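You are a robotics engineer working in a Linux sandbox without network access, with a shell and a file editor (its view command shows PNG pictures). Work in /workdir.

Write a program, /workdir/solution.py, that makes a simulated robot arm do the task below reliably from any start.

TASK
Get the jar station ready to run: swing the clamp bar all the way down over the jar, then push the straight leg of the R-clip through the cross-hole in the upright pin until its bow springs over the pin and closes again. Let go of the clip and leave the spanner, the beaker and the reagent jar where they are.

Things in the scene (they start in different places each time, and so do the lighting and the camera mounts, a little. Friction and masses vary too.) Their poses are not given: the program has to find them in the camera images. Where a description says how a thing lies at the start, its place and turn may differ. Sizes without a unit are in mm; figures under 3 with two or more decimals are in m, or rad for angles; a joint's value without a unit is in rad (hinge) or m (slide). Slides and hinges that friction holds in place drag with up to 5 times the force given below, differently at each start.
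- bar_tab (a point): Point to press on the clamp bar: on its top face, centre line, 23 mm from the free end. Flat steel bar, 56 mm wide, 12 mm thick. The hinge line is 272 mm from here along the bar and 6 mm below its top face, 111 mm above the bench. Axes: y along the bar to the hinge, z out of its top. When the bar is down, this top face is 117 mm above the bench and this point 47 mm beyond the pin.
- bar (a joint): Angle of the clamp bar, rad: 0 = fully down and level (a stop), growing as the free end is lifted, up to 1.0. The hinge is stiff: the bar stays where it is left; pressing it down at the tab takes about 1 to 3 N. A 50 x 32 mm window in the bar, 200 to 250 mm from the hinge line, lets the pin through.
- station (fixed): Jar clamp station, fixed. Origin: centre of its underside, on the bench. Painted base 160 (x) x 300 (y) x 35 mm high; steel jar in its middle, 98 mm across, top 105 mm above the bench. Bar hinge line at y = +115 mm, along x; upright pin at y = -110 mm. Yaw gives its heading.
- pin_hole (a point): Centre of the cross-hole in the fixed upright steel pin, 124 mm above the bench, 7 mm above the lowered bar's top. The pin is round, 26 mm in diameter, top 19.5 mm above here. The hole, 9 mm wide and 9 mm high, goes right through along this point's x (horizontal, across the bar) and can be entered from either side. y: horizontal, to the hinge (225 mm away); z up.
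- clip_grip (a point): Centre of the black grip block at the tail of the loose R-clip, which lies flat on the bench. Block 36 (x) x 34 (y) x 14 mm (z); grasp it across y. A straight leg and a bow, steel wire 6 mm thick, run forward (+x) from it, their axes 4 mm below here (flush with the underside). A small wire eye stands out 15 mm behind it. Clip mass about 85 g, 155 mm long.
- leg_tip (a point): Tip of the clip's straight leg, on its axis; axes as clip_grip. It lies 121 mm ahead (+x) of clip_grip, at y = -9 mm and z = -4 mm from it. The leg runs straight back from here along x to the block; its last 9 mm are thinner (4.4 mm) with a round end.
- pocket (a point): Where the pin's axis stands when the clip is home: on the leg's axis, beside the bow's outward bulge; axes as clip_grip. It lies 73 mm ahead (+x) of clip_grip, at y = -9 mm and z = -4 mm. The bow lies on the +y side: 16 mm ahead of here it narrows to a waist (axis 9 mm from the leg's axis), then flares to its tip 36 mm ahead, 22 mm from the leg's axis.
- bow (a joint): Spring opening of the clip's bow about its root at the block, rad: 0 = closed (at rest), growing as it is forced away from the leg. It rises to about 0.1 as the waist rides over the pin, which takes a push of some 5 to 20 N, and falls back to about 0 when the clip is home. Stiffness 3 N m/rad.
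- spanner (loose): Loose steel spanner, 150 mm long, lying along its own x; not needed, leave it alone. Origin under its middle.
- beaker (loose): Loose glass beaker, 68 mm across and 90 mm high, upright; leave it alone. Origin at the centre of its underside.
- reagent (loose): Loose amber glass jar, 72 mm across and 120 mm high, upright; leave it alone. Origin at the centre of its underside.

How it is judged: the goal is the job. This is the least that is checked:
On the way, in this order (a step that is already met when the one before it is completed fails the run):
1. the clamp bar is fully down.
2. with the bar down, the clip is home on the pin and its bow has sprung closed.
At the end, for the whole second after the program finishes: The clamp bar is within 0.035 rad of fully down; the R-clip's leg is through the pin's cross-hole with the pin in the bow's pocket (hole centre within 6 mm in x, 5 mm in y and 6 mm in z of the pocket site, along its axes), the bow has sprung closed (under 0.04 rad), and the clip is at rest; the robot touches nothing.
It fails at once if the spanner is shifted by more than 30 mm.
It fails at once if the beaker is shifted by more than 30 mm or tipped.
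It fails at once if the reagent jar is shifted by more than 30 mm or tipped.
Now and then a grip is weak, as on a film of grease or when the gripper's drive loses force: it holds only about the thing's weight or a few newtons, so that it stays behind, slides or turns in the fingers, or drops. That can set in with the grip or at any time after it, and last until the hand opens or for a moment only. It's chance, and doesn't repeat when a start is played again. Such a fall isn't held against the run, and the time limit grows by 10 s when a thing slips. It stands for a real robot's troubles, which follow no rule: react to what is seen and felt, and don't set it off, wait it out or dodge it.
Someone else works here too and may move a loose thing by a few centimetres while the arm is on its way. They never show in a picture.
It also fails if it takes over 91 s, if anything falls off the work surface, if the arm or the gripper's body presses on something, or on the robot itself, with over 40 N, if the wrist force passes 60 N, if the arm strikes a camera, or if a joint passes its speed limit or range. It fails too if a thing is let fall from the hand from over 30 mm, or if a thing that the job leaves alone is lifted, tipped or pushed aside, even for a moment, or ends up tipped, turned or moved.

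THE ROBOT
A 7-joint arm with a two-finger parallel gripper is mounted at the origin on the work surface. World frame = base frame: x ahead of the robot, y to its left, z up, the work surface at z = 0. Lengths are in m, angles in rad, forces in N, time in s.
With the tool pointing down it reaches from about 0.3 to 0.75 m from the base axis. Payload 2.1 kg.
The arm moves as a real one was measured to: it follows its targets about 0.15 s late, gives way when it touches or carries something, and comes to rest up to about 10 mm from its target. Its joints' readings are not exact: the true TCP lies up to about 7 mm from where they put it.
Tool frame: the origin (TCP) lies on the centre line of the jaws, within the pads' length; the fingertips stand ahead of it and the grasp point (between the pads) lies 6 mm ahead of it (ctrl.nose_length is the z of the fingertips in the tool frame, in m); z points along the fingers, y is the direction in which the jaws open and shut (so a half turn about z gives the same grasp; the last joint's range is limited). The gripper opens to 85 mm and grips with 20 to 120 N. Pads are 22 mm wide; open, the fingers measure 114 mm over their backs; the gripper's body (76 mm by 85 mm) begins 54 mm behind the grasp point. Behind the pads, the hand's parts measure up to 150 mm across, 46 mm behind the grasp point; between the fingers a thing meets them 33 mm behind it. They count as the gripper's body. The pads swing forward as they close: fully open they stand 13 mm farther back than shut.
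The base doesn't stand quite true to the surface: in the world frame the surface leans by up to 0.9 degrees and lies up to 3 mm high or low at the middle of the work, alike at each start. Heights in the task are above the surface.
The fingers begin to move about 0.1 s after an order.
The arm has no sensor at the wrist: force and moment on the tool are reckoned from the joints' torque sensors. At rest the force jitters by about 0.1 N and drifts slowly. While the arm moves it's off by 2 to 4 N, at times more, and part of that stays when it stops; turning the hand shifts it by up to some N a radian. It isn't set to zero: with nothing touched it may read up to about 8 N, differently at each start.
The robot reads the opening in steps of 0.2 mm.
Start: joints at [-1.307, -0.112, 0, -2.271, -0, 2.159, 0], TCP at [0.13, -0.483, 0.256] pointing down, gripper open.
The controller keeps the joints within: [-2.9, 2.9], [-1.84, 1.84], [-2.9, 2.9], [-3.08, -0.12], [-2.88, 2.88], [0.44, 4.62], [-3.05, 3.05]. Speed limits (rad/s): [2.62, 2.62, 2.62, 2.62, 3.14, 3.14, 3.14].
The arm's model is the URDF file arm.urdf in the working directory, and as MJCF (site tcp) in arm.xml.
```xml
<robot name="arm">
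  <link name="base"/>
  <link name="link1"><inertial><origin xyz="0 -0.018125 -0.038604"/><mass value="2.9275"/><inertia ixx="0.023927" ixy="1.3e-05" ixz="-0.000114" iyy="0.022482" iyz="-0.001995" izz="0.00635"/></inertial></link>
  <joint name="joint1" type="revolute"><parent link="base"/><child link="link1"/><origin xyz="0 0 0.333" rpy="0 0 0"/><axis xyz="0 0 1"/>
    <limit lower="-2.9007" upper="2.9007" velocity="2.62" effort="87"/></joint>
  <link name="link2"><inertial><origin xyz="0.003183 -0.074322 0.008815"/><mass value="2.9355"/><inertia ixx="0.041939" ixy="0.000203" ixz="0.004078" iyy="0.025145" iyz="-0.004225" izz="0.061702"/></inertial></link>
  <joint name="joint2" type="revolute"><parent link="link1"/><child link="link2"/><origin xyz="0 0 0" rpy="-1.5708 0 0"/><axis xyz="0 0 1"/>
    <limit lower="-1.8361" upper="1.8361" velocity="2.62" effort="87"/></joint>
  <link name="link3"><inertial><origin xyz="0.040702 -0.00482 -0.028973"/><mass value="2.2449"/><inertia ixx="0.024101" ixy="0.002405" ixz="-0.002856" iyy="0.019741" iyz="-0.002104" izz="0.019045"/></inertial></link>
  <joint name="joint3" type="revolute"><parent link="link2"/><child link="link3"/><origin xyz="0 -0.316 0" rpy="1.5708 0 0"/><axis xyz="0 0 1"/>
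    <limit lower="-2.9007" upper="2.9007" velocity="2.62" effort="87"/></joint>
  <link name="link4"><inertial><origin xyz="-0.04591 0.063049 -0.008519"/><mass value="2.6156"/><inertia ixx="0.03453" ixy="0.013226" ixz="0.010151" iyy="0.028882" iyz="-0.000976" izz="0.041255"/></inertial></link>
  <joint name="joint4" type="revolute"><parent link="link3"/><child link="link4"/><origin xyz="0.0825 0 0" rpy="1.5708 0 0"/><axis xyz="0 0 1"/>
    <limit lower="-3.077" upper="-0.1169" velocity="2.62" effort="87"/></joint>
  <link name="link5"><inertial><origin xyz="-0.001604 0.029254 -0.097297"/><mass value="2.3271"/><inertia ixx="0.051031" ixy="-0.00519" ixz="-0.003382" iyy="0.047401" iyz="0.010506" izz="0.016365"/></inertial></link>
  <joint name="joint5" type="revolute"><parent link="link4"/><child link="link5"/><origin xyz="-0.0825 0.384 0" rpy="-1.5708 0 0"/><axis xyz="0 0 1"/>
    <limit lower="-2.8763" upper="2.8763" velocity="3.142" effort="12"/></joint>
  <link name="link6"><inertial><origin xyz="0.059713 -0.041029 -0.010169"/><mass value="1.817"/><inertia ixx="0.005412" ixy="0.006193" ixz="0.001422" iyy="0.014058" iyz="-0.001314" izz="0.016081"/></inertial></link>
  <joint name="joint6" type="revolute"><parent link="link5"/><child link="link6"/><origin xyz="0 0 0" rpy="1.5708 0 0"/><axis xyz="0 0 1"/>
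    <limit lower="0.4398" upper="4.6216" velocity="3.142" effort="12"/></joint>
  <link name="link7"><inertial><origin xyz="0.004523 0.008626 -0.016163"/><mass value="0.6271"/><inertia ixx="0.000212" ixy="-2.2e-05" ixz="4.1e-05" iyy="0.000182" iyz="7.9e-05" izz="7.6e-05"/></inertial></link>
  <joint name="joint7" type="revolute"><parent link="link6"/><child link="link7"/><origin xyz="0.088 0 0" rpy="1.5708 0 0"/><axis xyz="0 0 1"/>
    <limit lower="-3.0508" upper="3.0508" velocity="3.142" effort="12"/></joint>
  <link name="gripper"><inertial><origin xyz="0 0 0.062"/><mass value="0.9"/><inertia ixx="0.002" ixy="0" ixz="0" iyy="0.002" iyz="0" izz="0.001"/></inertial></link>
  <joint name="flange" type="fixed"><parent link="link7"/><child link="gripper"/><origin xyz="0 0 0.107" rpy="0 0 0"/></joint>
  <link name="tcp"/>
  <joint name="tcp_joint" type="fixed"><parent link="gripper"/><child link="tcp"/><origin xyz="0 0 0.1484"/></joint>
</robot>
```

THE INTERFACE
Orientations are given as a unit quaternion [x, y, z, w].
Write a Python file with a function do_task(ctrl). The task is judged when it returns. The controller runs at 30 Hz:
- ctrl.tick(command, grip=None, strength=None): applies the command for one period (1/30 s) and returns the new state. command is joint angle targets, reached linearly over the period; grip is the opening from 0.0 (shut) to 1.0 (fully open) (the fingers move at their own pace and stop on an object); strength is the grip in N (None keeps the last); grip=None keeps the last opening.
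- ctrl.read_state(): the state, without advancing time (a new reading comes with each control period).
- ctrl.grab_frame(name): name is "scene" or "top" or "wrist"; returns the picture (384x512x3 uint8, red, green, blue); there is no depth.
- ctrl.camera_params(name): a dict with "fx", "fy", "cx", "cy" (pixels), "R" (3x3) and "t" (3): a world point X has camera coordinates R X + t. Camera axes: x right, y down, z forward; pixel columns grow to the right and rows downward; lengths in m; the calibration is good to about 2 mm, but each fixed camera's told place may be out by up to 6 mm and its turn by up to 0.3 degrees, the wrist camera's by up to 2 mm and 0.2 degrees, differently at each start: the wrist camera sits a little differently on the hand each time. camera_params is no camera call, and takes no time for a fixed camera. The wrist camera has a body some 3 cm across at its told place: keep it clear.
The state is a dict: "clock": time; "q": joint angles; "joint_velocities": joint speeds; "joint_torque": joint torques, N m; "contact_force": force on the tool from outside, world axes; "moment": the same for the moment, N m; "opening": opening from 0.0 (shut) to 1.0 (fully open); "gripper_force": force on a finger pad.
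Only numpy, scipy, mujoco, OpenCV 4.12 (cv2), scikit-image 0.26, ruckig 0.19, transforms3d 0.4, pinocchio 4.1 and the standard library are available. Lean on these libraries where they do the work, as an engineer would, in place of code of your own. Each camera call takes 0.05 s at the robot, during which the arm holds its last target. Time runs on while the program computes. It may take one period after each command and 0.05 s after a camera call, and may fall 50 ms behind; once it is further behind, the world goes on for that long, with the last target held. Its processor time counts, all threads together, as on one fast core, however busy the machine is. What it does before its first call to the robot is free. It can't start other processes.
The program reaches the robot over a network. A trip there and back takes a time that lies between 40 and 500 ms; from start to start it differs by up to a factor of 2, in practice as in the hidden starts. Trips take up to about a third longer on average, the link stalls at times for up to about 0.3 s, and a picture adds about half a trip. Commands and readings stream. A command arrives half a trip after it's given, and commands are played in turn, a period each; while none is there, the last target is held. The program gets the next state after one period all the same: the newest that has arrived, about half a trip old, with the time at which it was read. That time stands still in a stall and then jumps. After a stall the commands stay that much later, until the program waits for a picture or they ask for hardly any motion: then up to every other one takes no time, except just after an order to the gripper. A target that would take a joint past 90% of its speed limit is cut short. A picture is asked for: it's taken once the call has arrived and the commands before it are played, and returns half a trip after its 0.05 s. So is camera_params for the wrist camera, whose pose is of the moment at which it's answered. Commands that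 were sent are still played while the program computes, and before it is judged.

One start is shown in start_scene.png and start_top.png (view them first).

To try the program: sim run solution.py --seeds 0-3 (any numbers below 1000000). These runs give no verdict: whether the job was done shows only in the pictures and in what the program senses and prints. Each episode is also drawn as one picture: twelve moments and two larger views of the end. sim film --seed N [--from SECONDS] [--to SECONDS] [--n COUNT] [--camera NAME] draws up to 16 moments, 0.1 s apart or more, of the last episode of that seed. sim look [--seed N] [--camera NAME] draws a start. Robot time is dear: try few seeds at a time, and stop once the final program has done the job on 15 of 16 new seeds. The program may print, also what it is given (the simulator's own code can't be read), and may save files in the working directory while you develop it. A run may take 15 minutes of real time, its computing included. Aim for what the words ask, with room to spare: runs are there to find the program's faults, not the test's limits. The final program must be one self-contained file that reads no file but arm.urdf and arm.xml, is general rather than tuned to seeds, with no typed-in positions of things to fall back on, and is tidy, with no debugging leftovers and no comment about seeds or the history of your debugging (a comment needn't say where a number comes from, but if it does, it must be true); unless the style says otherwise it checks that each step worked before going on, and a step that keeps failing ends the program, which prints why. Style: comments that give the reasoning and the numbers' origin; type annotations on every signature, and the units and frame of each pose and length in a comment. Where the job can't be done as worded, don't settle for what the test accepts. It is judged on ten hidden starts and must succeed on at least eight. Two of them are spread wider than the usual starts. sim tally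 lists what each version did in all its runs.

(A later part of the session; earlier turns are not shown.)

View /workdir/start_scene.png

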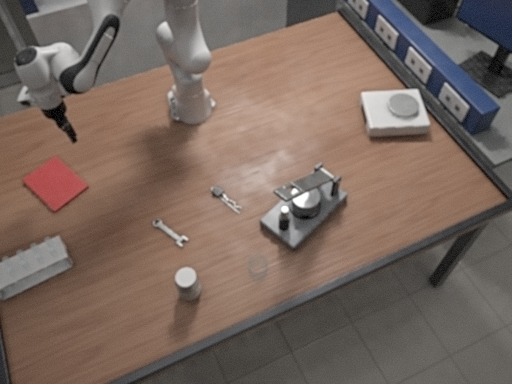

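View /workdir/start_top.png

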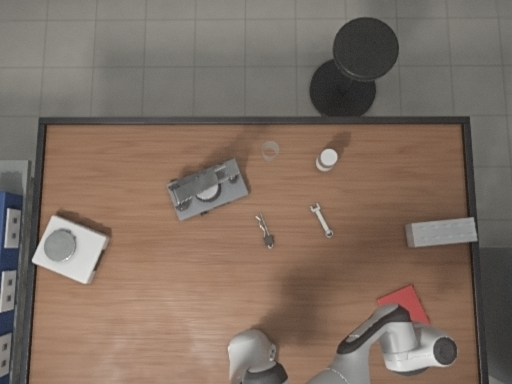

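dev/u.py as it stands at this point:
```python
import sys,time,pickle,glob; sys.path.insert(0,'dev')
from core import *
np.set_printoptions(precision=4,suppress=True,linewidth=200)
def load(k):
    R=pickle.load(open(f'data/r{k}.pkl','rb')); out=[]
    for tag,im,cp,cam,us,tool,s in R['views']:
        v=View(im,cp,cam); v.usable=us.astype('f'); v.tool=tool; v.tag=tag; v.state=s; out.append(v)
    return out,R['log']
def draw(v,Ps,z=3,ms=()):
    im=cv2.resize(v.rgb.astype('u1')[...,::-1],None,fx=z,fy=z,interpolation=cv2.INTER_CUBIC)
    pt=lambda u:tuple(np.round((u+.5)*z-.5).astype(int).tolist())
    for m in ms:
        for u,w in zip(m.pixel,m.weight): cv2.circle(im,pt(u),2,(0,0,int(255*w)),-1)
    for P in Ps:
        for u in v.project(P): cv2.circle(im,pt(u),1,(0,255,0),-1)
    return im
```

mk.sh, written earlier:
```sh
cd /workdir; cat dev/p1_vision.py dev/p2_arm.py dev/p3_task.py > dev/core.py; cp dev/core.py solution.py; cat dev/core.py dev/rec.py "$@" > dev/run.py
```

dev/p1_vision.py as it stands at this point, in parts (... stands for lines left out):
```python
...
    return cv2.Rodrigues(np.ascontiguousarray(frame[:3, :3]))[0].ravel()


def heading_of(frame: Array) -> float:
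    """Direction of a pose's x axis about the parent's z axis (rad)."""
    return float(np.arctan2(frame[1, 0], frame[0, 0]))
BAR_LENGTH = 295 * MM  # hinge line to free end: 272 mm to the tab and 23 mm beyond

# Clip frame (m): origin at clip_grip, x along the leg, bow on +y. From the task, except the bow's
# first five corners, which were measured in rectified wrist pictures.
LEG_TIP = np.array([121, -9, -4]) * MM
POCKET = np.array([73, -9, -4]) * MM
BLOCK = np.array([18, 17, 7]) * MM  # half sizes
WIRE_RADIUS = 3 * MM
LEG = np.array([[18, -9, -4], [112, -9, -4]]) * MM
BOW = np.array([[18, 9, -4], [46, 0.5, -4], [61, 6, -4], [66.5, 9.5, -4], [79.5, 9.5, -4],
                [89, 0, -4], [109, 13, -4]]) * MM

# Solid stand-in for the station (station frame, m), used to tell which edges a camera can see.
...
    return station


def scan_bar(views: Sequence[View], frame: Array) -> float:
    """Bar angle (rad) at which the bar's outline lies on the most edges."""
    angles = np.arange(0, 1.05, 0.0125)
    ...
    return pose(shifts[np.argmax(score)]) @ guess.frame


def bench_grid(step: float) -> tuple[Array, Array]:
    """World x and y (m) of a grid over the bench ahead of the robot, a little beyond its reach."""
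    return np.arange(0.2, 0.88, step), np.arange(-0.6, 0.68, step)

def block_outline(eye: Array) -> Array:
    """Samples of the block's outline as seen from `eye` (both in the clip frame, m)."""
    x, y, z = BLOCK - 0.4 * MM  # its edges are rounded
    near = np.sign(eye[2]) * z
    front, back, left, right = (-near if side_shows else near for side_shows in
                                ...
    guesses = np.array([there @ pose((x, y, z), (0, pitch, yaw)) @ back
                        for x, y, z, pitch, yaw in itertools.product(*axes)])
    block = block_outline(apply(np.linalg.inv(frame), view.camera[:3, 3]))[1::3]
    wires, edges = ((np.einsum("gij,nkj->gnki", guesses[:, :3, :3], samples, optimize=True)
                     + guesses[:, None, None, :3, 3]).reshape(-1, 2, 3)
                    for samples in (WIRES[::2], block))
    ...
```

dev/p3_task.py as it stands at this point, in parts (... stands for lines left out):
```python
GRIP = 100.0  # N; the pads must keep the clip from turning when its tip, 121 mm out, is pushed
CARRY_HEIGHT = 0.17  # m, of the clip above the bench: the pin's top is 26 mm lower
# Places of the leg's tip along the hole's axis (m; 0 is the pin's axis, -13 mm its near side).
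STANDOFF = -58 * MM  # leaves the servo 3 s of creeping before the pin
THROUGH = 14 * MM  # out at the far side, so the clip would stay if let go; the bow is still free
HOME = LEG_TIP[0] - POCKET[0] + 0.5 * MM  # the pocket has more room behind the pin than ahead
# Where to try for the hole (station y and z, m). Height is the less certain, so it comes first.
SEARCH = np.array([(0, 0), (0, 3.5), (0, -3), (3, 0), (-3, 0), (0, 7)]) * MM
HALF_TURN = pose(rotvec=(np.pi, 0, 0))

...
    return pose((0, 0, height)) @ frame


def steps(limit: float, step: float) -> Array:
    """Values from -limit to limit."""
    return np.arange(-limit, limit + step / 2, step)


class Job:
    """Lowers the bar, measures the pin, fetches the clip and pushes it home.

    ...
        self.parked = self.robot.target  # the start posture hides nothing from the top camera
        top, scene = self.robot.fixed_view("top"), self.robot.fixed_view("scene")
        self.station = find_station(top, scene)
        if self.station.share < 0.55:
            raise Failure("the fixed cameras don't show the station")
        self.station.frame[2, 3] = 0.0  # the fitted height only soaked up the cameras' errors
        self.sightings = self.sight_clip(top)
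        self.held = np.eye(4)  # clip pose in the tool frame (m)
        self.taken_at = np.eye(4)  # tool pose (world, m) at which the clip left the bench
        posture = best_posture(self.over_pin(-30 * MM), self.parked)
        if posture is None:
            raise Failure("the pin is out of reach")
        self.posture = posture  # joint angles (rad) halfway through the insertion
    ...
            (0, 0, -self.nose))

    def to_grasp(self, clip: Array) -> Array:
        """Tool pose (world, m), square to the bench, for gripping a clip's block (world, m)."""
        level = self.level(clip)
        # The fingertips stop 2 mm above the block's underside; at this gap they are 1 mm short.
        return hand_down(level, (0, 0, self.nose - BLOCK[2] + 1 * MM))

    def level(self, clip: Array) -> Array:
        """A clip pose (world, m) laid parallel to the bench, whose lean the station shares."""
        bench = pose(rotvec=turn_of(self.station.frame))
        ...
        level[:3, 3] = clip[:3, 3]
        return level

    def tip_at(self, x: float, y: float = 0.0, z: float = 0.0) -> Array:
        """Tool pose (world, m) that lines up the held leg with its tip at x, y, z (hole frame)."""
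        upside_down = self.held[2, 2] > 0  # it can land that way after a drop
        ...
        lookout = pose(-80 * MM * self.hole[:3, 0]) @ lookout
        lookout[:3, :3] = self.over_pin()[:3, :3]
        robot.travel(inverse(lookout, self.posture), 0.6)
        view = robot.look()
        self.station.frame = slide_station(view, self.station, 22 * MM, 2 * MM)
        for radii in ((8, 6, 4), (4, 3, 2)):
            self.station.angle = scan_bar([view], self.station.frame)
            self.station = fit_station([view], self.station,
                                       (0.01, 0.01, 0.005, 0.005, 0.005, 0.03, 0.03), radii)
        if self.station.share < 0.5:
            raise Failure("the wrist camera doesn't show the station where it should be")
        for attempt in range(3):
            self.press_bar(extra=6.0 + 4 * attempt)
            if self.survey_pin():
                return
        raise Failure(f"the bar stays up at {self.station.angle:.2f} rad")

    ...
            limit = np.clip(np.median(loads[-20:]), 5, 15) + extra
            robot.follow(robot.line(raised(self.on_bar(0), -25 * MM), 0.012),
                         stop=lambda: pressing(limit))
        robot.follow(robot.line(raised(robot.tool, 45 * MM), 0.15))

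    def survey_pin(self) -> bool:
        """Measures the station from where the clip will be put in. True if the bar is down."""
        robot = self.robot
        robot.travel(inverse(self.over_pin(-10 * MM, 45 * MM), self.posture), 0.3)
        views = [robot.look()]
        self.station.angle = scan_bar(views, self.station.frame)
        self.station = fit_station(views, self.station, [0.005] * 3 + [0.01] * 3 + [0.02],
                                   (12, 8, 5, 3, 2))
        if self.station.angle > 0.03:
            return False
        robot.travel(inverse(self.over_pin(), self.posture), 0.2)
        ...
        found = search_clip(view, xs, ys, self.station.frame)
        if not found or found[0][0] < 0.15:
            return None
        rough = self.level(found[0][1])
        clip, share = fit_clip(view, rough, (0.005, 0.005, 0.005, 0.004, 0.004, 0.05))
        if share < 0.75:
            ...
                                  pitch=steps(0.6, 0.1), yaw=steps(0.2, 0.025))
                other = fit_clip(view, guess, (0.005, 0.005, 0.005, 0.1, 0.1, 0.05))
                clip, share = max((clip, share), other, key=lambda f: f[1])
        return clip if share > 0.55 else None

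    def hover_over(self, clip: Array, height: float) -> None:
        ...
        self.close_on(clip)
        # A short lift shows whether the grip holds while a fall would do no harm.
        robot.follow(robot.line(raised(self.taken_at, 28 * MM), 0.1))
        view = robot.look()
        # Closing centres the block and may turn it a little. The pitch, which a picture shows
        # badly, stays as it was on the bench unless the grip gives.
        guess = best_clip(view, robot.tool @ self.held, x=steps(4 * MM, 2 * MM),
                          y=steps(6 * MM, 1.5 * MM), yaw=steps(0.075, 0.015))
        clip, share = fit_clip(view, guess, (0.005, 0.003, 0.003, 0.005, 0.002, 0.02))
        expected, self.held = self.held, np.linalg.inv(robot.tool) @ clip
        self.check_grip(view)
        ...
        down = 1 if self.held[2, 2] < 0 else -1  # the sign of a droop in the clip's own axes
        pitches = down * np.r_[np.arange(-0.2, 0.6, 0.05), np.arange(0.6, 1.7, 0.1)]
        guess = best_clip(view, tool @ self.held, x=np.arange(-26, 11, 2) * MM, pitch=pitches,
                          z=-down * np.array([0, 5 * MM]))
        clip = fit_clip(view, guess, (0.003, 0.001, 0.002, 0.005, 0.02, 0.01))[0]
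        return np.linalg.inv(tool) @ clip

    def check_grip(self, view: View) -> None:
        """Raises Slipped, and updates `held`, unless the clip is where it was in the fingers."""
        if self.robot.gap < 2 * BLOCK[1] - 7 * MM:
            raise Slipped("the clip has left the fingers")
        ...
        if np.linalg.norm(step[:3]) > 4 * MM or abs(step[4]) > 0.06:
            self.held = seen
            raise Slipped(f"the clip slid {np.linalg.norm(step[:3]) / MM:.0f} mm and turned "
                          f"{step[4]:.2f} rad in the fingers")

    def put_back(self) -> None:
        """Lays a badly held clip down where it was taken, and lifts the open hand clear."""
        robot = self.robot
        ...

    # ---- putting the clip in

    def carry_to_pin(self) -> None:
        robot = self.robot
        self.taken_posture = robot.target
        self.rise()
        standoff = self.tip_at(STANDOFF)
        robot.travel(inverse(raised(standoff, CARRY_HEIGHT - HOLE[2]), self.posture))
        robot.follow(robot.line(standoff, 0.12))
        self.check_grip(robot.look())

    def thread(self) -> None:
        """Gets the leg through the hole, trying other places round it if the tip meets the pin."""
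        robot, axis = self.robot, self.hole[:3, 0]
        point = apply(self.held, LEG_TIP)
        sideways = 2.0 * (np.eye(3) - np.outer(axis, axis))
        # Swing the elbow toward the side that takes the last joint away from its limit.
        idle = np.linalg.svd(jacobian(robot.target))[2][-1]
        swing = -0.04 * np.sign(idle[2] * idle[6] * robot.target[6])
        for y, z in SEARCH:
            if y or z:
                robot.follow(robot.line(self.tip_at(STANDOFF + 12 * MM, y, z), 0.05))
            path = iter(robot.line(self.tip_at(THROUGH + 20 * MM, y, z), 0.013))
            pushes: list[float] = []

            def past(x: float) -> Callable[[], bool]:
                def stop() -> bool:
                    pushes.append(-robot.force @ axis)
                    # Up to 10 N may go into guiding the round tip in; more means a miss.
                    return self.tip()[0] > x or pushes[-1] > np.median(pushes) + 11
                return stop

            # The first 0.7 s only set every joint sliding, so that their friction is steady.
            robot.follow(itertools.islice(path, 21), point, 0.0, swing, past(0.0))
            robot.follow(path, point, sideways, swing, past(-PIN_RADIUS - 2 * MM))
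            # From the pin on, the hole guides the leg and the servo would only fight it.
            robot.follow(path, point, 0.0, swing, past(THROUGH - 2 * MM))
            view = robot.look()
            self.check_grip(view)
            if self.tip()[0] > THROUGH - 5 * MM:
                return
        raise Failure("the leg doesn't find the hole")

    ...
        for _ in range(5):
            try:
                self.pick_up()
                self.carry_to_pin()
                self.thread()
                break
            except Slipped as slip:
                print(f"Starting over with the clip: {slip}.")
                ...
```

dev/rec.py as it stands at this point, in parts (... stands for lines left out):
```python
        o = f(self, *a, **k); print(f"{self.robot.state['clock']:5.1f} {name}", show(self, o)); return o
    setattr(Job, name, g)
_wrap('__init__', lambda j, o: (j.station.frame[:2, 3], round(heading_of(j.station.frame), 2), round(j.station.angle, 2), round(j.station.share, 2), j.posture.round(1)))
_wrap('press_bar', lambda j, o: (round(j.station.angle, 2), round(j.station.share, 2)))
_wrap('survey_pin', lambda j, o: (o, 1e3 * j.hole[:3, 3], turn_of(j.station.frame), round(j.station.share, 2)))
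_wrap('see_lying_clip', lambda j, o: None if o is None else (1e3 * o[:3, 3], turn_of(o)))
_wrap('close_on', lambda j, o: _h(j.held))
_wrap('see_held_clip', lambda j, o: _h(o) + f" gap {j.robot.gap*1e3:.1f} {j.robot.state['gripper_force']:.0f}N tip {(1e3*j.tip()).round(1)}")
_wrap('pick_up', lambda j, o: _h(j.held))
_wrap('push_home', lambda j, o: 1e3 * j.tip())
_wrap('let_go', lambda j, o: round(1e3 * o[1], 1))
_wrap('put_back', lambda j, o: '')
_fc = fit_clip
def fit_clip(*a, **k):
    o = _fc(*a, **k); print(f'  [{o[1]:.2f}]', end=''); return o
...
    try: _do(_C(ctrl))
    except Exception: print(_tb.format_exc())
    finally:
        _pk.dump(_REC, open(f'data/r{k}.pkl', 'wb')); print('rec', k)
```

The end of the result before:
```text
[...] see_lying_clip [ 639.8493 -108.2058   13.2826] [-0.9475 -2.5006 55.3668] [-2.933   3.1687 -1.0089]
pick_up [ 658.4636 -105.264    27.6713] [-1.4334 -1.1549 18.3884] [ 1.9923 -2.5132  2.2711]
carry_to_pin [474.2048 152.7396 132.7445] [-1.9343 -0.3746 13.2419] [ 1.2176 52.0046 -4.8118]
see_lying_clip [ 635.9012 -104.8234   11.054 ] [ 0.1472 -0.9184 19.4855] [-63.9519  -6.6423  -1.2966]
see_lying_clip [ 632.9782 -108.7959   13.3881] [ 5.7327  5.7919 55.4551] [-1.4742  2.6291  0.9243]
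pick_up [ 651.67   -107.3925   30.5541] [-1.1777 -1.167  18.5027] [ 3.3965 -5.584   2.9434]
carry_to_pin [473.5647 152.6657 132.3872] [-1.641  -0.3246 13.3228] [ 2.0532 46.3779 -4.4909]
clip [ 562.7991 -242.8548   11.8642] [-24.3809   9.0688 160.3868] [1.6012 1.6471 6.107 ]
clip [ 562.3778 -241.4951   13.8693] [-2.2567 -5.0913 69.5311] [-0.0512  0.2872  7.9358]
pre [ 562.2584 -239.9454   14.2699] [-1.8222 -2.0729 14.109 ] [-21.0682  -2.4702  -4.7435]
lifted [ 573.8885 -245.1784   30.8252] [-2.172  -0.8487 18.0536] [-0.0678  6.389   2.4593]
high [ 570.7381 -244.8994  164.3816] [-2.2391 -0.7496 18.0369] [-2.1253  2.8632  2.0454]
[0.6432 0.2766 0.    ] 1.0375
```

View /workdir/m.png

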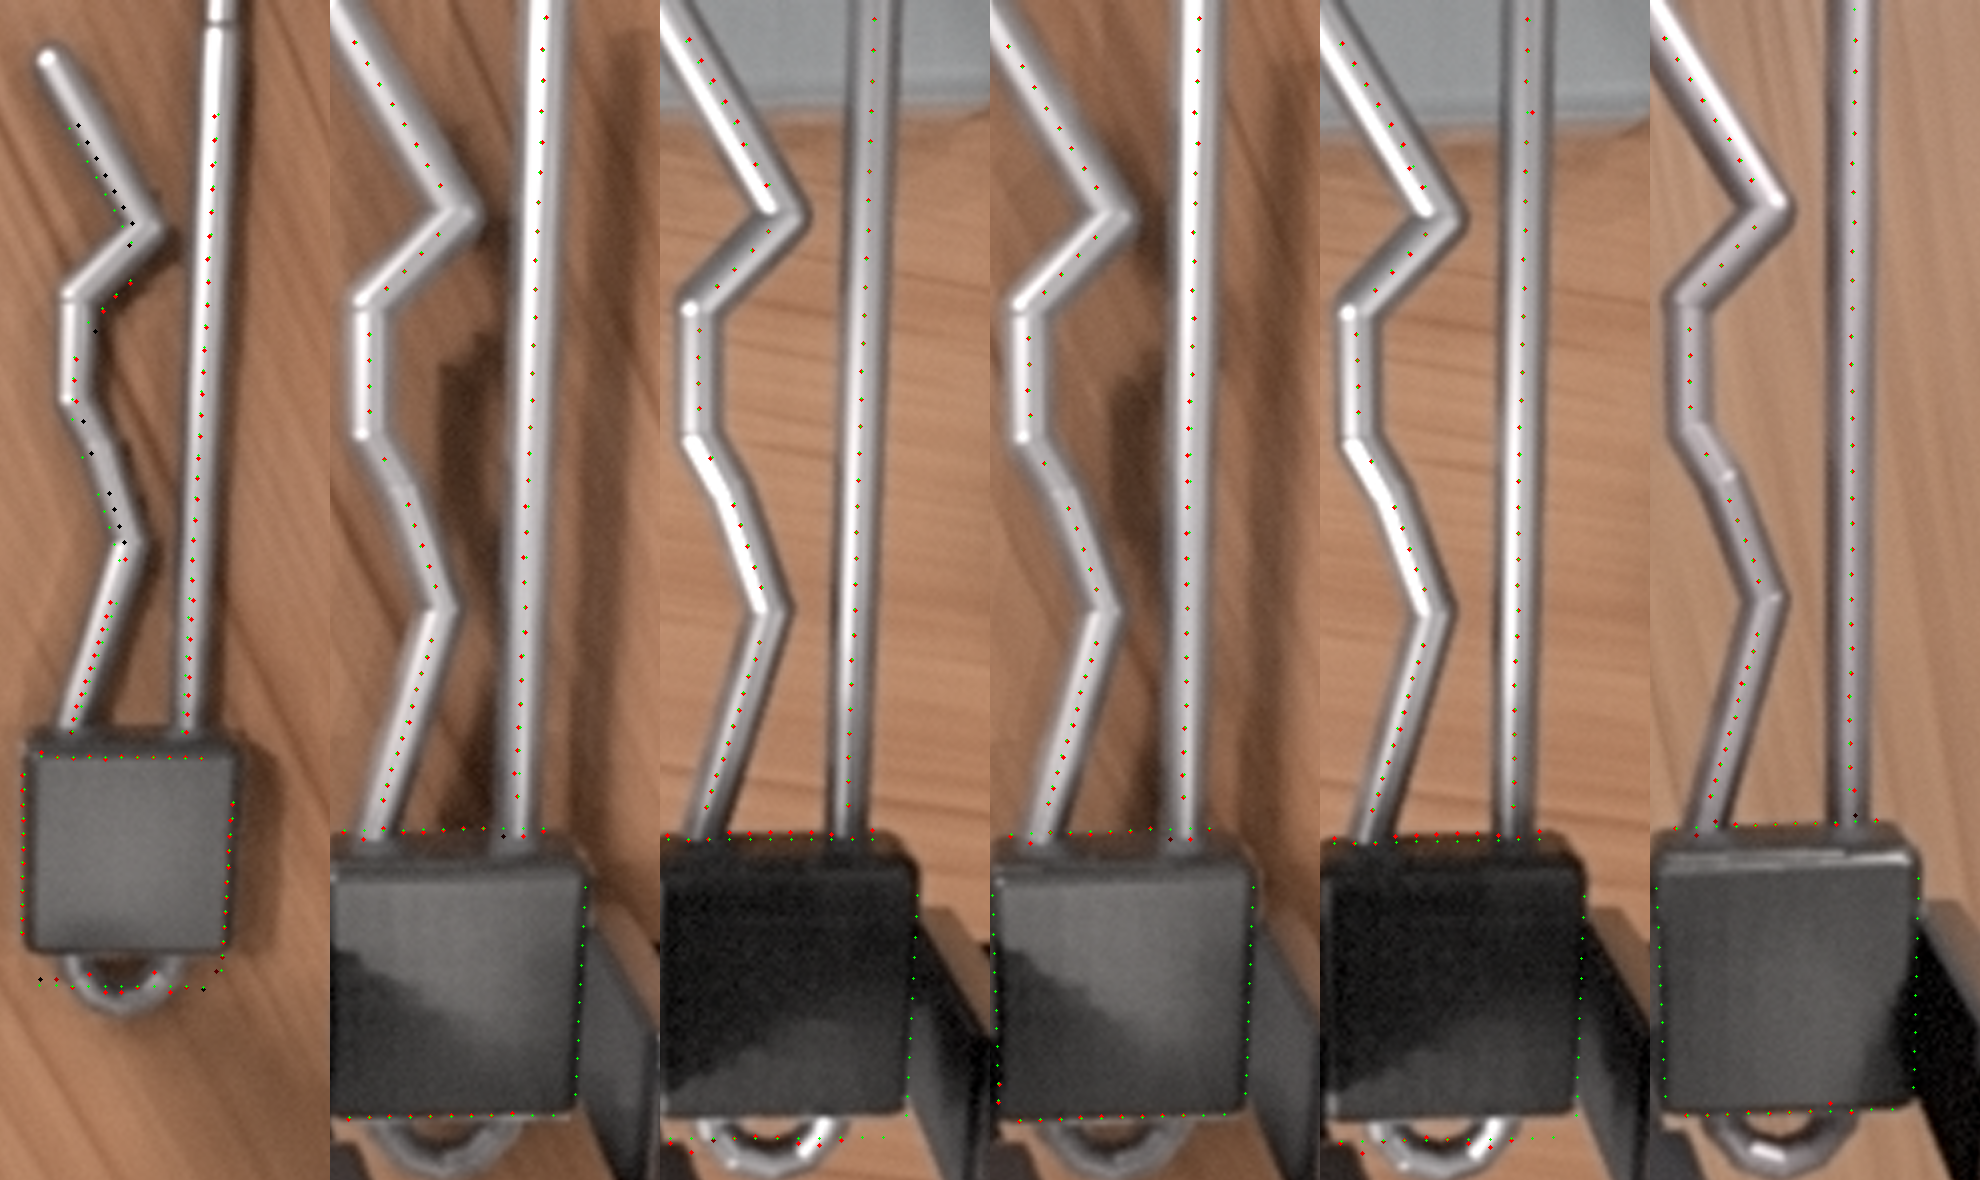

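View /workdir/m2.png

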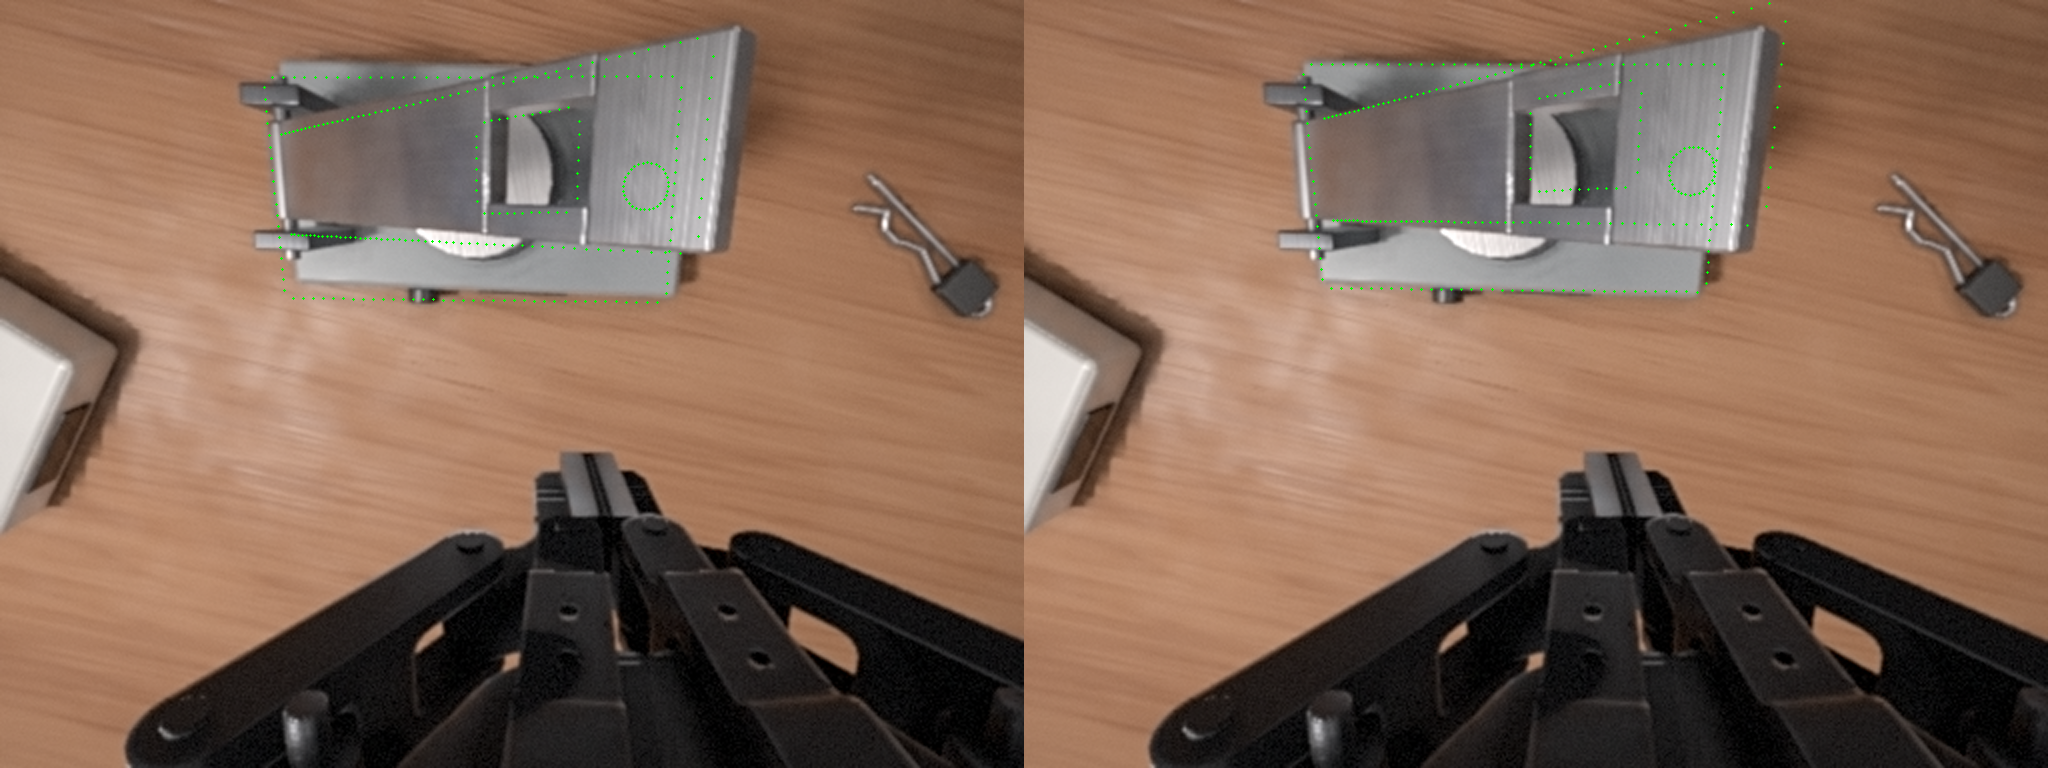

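```bash
cd /workdir; python - <<'E'
s=open('dev/p1_vision.py').read()
s=s.replace('''[[18, 9, -4], [46, 0.5, -4], [61, 6, -4], [66.5, 9.5, -4], [79.5, 9.5, -4],
                [89, 0, -4], [109, 13, -4]]''','''[[18, 9.2, -4], [45.7, 1, -4], [60.6, 6.2, -4], [65.7, 9.5, -4], [79.7, 9.5, -4],
                [89, 0, -4], [109, 13, -4]]''')
s=s.replace("were measured in rectified wrist pictures","were fitted to wrist pictures")
s=s.replace("x, y, z = BLOCK - 0.4 * MM  # its edges are rounded","x, y, z = BLOCK - np.array([1.2, 1.2, 0.4]) * MM  # rounded edges; fitted to wrist pictures")
s=s.replace('''def heading_of''','''def apply_each(frames: Array, samples: Array) -> Array:
    """Line samples (n, 2, 3; m) placed by each of the poses (k, 4, 4), as (k * n, 2, 3)."""
    points = samples.reshape(-1, 3) @ frames[:, :3, :3].transpose(0, 2, 1) + frames[:, None, :3, 3]
    return points.reshape(-1, 2, 3)


def steps(limit: float, step: float) -> Array:
    """Values from -limit to limit."""
    return np.arange(-limit, limit + step / 2, step)


def heading_of''')
a=s.index('def scan_bar'); b=s.index('def bench_grid')
s=s[:a]+'''def edge_scores(view: View, frames: Sequence[Array], samples: Array) -> Array:
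    """For each pose (world, m), how well edge samples given in it lie on the picture's edges."""
    world = apply_each(np.array(frames), samples)
    strength = view.edge_strength(world, np.array([-0.8, 0.8]))[2].max(axis=1)
    # The root keeps a few glaring edges from outweighing many faint ones.
    return np.sqrt(strength * view.sees(world[:, 0])).reshape(len(frames), -1).mean(axis=1)


def scan_bar(views: Sequence[View], frame: Array) -> float:
    """Bar angle (rad) at which the bar's outline lies on the most edges."""
    angles = np.arange(0, 1.05, 0.0125)
    frames = [frame @ bar_frame(angle) for angle in angles]
    return float(angles[np.argmax(sum(edge_scores(view, frames, BAR_EDGES) for view in views))])


def slide_station(view: View, guess: Station, samples: Array, reach: float) -> Station:
    """The station shifted level by up to `reach` (m) to put some of its samples on edges."""
    frames = [guess.frame @ pose((x, y, 0))
              for x, y in itertools.product(steps(reach, reach / 10), repeat=2)]
    return Station(frames[np.argmax(edge_scores(view, frames, samples))], guess.angle)


def refind_station(view: View, rough: Station) -> Station:
    """The station with its bar up, from a wrist picture and what the fixed cameras gave.

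    The base is placed first. The bar's end is much nearer the camera, where the lean of the bench
    and of the hand (together up to about 0.03 rad) shifts it a long way, so that is tried next.
    """
    index = visible_edges(view, rough.frame, rough.angle)[1]
    base = slide_station(view, rough, FIXED_EDGES[index[index < len(FIXED_EDGES)]], 24 * MM).frame
    leaning = [base @ pose(rotvec=(a, b, 0))
               for a, b in itertools.product(steps(0.04, 0.008), repeat=2)]
    bars = {angle: bar_frame(angle) for angle in rough.angle + steps(0.15, 0.03)}
    options = list(itertools.product(leaning, bars))
    scores = edge_scores(view, [frame @ bars[angle] for frame, angle in options], BAR_EDGES[::2])
    return fit_station([view], Station(*options[np.argmax(scores)]),
                       (0.005, 0.005, 0.005, 0.01, 0.01, 0.03, 0.03), (8, 6, 4, 3, 2))


'''+s[b:]
a=s.index('    wires, edges = (')
s=s[:a]+'''    wires = apply_each(guesses, WIRES[::2])
    response = wire_response(view, wires, np.zeros(1))[2][:, 0] * view.sees(wires[:, 0])
    score = np.sqrt(response).reshape(len(guesses), -1).mean(axis=1)
    return guesses[np.argmax(score + 0.5 * edge_scores(view, guesses, block))]
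'''
open('dev/p1_vision.py','w').write(s)

s=open('dev/p3_task.py').read()
def cut(a,b,new):
    global s
    i=s.index(a); j=s.index(b,i); s=s[:i]+new+s[j:]
cut('def steps(','class Job','')
cut('        level = self.level(clip)\n','    def tip_at','''        # The fingertips stop 2 mm above the block's underside; at this gap they are 1 mm short.
        return hand_down(level(clip), (0, 0, self.nose - BLOCK[2] + 1 * MM))

''')
s=s.replace("square to the bench, for","pointing down, for")
s=s.replace('class Job:','''def level(frame: Array) -> Array:
    """A world pose with its place and heading kept and its z straight up."""
    return pose(frame[:3, 3], (0, 0, heading_of(frame)))


class Job:''')
cut('        view = robot.look()\n        self.station.frame = slide','        if self.station.share < 0.5','        self.station = refind_station(robot.look(), self.station)\n')
s=s.replace('''            if self.survey_pin():
                return''','''            if self.station.angle < 0.04 and self.survey_pin():
                return''')
s=s.replace('''        robot.follow(robot.line(raised(robot.tool, 45 * MM), 0.15))
''','''        tips = apply(np.linalg.inv(self.station.frame) @ robot.tool, np.array([0, 0, self.nose]))
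        self.station.angle = max(0.0, np.arctan2(tips[2] - BAR_TOP, HINGE[1] - tips[1]))
        robot.follow(robot.line(raised(robot.tool, 45 * MM), 0.15))
''')
cut('        self.station.angle = scan_bar(views','        if self.station.angle > 0.03','''        down = slide_station(views[0], Station(self.station.frame, 0.0), station_edges(0), 12 * MM)
        self.station = fit_station(views, down, [0.005] * 3 + [0.01] * 3 + [0.01], (8, 6, 4, 3, 2))
''')
cut('        rough = self.level(found','        return clip if share','''        # The search is misled by the block's sides and shadow by up to about 8 mm.
        rough = best_clip(view, found[0][1], x=steps(9 * MM, 1.5 * MM), y=steps(4.5 * MM, 1.5 * MM),
                          z=steps(6 * MM, 6 * MM), yaw=steps(0.06, 0.02))
        clip, share = fit_clip(view, rough, (0.005, 0.005, 0.005, 0.002, 0.002, 0.05))
        if share < 0.7:
            # After a drop it may lie upside down, or with its wires up on something.
            for side in (rough, found[0][1] @ HALF_TURN):
                guess = best_clip(view, side, x=steps(8 * MM, 2 * MM), y=steps(3 * MM, 3 * MM),
                                  pitch=steps(0.6, 0.1), yaw=steps(0.15, 0.025))
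                other, fits = fit_clip(view, guess, (0.005, 0.005, 0.003, 0.02, 0.02, 0.05))
                if fits > share + 0.1:
                    clip, share = other, fits
''')
s=s.replace("(0.003, 0.001, 0.002, 0.005, 0.02, 0.01))[0]","(0.003, 0.001, 0.0002, 0.002, 0.02, 0.01))[0]")
s=s.replace("z=-down * np.array([0, 5 * MM]))","z=-down * np.array([0, 6 * MM]))")
s=s.replace("(0.005, 0.003, 0.003, 0.005, 0.002, 0.02))","(0.005, 0.003, 0.003, 0.002, 0.0005, 0.02))")
cut('    def carry_to_pin','    def thread','''    def carry_to_pin(self) -> None:
        robot = self.robot
        self.taken_posture = robot.target
        self.rise()
        standoff = self.tip_at(STANDOFF, 0, ABOVE_RAIL)
        robot.travel(inverse(raised(standoff, CARRY_HEIGHT - HOLE[2]), self.posture))
        robot.follow(robot.line(standoff, 0.12))
        self.held = self.check_grip(robot.look())

    def feel_height(self) -> None:
        """Sets the tip down on the bar beside the pin and corrects `held` by where it stops.

        Pictures from above give the tip's height only to several mm; this gives it directly.
        """
        robot, point = self.robot, apply(self.held, LEG_TIP)
        axis, up = self.hole[:3, 0], self.hole[:3, 2]
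        above = self.tip_at(RAIL, 0, ABOVE_RAIL)
        free = robot.force
        if not robot.follow(robot.line(above, 0.04) + [above] * 2 * LAG, point, 2.0,
                            stop=lambda: (free - robot.force) @ axis > 10):
            self.check_grip(robot.look())
            raise Slipped("the leg ran into the bar")
        lifts: list[float] = []

        def touching() -> bool:
            lifts.append(robot.force @ up)
            return lifts[-1] > np.median(lifts) + 4

        missed = robot.follow(robot.line(self.tip_at(RAIL, 0, RESTING - 14 * MM), 0.008), point,
                              2.0 * (np.eye(3) - np.outer(up, up)), stop=touching)
        error = self.tip()[2] - RESTING
        robot.follow(robot.line(raised(robot.aim, 10 * MM), 0.04), point)
        if missed:
            self.check_grip(robot.look())
            raise Slipped("the tip gave way on the bar")
        # The block's place in the fingers is the better known, so the error is put down to pitch.
        self.held = self.held @ pose(rotvec=(0, -np.sign(self.held[2, 2]) * error / LEG_TIP[0], 0))

''')
s=s.replace('''            if y or z:
                robot.follow(robot.line(self.tip_at(STANDOFF + 12 * MM, y, z), 0.05))
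''','''            robot.follow(robot.line(self.tip_at(STANDOFF, y, z), 0.06), point)
''')
s=s.replace("STANDOFF = -58 * MM  # leaves the servo 3 s of creeping before the pin","""STANDOFF = -52 * MM  # leaves the servo 3 s of creeping before the pin
RAIL = -20 * MM  # over the strip of bar beside the window, which runs from -28 to -16 mm""")
s=s.replace("# Where to try for the hole","""# Heights of the tip's axis (m) over the hole's centre.
RESTING = BAR_TOP + 2.2 * MM - HOLE[2]  # with the leg's thin end lying on the bar
ABOVE_RAIL = RESTING + 10 * MM
# Where to try for the hole""")
s=s.replace("(station y and z, m). Height is the less certain, so it comes first.","(its y and z, m); the round tip finds its own way over some 3 mm.")
s=s.replace("[(0, 0), (0, 3.5), (0, -3), (3, 0), (-3, 0), (0, 7)]","[(0, 0), (3, 1), (-3, 1), (0, 4), (0, -2.5)]")
s=s.replace('''    def check_grip(self, view: View) -> None:
        """Raises Slipped, and updates `held`, unless the clip is where it was in the fingers."""''','''    def check_grip(self, view: View) -> Array:
        """The clip's pose in the tool frame (m). Raises Slipped if that is no longer `held`."""''')
s=s.replace('''rad in the fingers")
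''','''rad in the fingers")
        return seen
''')
s=s.replace("                self.carry_to_pin()\n","                self.carry_to_pin()\n                self.feel_height()\n")
s=s.replace("        self.taken_at = np.eye(4)  # tool pose (world, m) at which the clip left the bench\n","        self.taken_at = np.eye(4)  # tool pose (world, m) at which the clip left the bench\n        self.taken_posture = self.parked  # joint angles (rad) just above that pose\n")
open('dev/p3_task.py','w').write(s)
s=open('dev/rec.py').read()
s=s.replace("_wrap('push_home'","_wrap('feel_height', lambda j, o: _h(j.held))\n_wrap('push_home'")
s=s.replace("_fc = fit_clip","_rs = refind_station\ndef refind_station(*a):\n    o = _rs(*a); print('  refind', o.frame[:3, 3], turn_of(o.frame), round(o.angle, 2), round(o.share, 2)); return o\n_fc = fit_clip")
s=s.replace("_wrap('press_bar', lambda j, o: (round(j.station.angle, 2), round(j.station.share, 2)))","_wrap('press_bar', lambda j, o: round(j.station.angle, 3))")
open('dev/rec.py','w').write(s)
E
sh dev/mk.sh dev/wig.py
cat > dev/t7.py <<'E'
from u import *
class RB:
    def look(s): return s.v
j=Job.__new__(Job); j.robot=RB(); j.nose=.025
for k in ('old0','old3'):
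    V,_=load(k); R=pickle.load(open(f'data/r{k}.pkl','rb'))
    st=Station(*R['ctx'][0][:2]) if k=='old0' else Station(pose((.585,.0883,0),(0,0,.028)),.5)
    t=time.time(); st=refind_station(V[0],st); print(st.frame[:3,3],turn_of(st.frame),st.angle,st.share,time.time()-t); j.station=st
    for v in V:
        j.robot.v=v; j.robot.tool=v.tool; t=time.time()
        if v.tag in('survey_pin','survey'):
            down=slide_station(v,Station(st.frame,0.),station_edges(0),12*MM); s=fit_station([v],down,[0.005]*3+[0.01]*3+[0.01],(8,6,4,3,2)); print(1e3*apply(s.frame,HOLE),turn_of(s.frame),s.angle,s.share,time.time()-t)
        if v.tag in('see_lying_clip','clip','pre'):
            c=j.see_lying_clip(v.tool); print(v.tag,1e3*c[:3,3],turn_of(c),fit_clip(v,c,[1e-4]*6)[1],time.time()-t)
        if v.tag in('pick_up','lifted'):
            v.usable[265:295]=v.usable[260]
            g=best_clip(v,v.tool@np.linalg.inv(pose((0,0,.02),(0,np.pi,0))),x=steps(.004,.002),y=steps(.006,.0015),yaw=steps(.075,.015))
            j.held=np.linalg.inv(v.tool)@fit_clip(v,g,(0.005,0.003,0.003,0.002,0.0005,0.02))[0]; print('held',1e3*j.held[:3,3],1e3*apply(j.held,LEG_TIP))
        if v.tag in('pick_up','lifted','high','standoff','entered','home','carry_to_pin','thread'):
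            v.usable[265:295]=v.usable[260]; h=j.see_held_clip(v); print(' ',v.tag,(1e3*difference(h,j.held)).round(1),round(time.time()-t,2))
E
python dev/t7.py
```

```text
[0.6432 0.2775 0.0006] [-0.0023 -0.0152  0.1485] 0.7897708890590083 0.9321266968325792 0.5007038116455078
[658.1409 172.3126 123.2688] [-0.0184 -0.0142  0.1571] 0.004944005740418818 0.7894736842105263 0.5835387706756592
[658.0736 171.326  120.5445] [-0.0136 -0.0041  0.1553] 0.00934647843196787 0.7871287128712872 0.5615811347961426
see_lying_clip [ 642.4456 -106.6478   12.0655] [-0.0001 -0.      1.0437] 0.9528301886792453 0.7449026107788086
see_lying_clip [ 642.5638 -104.4308   12.2115] [-0.0001 -0.      1.0476] 0.9433962264150944 0.4390869140625
held [-1.5006 -1.1924 18.5317] [-122.6104   -8.5692   22.5314]
  pick_up [ 0.   0.1  0.  -0.1 -3.5  0.3] 0.27
  carry_to_pin [  0.4   0.1   0.   -0.5 -43.   -2.2] 0.17
  thread [  0.3   0.1  -0.   -0.2 -15.8  -0.2] 0.16
  thread [  0.3   0.1  -0.   -0.2 -16.4   0.1] 0.16
  thread [  0.4   0.1  -0.   -0.6 -52.7  -3.2] 0.17
  thread [  0.3   0.1  -0.   -0.2 -14.5  -0.1] 0.17
  thread [   0.6    0.5    0.    -1.7 -102.9    5.7] 0.16
see_lying_clip [ 635.5762 -104.5209   11.1746] [-0.     -0.0001  1.0666] 0.8679245283018868 0.5076358318328857
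see_lying_clip [ 635.5444 -104.9218   11.2344] [-0.0001 -0.      1.0641] 0.9811320754716981 0.417248010635376
held [-1.2438 -1.1034 18.5857] [-122.4453   -6.778    22.5854]
  pick_up [ 0.   0.   0.  -0.2 -4.9 -0.6] 0.26
  carry_to_pin [  0.4   0.1   0.   -1.2 -42.6  -2.2] 0.16
  thread [  0.3   0.1  -0.   -0.4 -13.6  -0.2] 0.15
[0.5972 0.0841 0.0021] [ 0.009  -0.0192 -0.0051] 0.5018805399533499 0.9083333333333333 0.47255373001098633
[592.933  -25.0645 125.54  ] [-0.0003 -0.0235 -0.0089] -0.007515435517029628 0.85 0.4375579357147217
[591.4594 -27.7088 121.4179] [-0.0019 -0.0029 -0.006 ] 0.008424363262562604 0.8333333333333334 0.47984814643859863
[593.2586 -27.001  125.748 ] [-0.0044 -0.0057 -0.0071] -0.0029214399339132524 0.8146551724137931 0.46692776679992676
[592.2522 -26.2828 123.1213] [-0.0103 -0.0063 -0.0053] 0.005225784727710576 0.7073170731707317 0.410747766494751
clip [ 562.8441 -242.8035   11.2167] [0.     0.     1.3257] 0.9811320754716981 0.4612123966217041
clip [ 562.2444 -241.6956   13.4204] [-0.0001 -0.0001  1.326 ] 0.9433962264150944 0.5153894424438477
pre [ 562.5863 -240.2341   13.7099] [-0.     -0.0001  1.3297] 0.9130434782608695 0.5437347888946533
held [-2.0467 -0.8494 18.4082] [-123.3065   -5.0997   22.4086]
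  lifted [-0.   0.  -0.   0.1  3.2  0.7] 0.27
  high [-0.1  0.  -0.  -0.  -0.9  0.9] 0.16
  standoff [-0.3 -0.1  0.   1.6 38.6  0.8] 0.17
  entered [-0.3  0.1  0.   2.1 49.6  4.6] 0.16
  home [-0.2  0.4  0.1  2.3 54.2  6.5] 0.15
```

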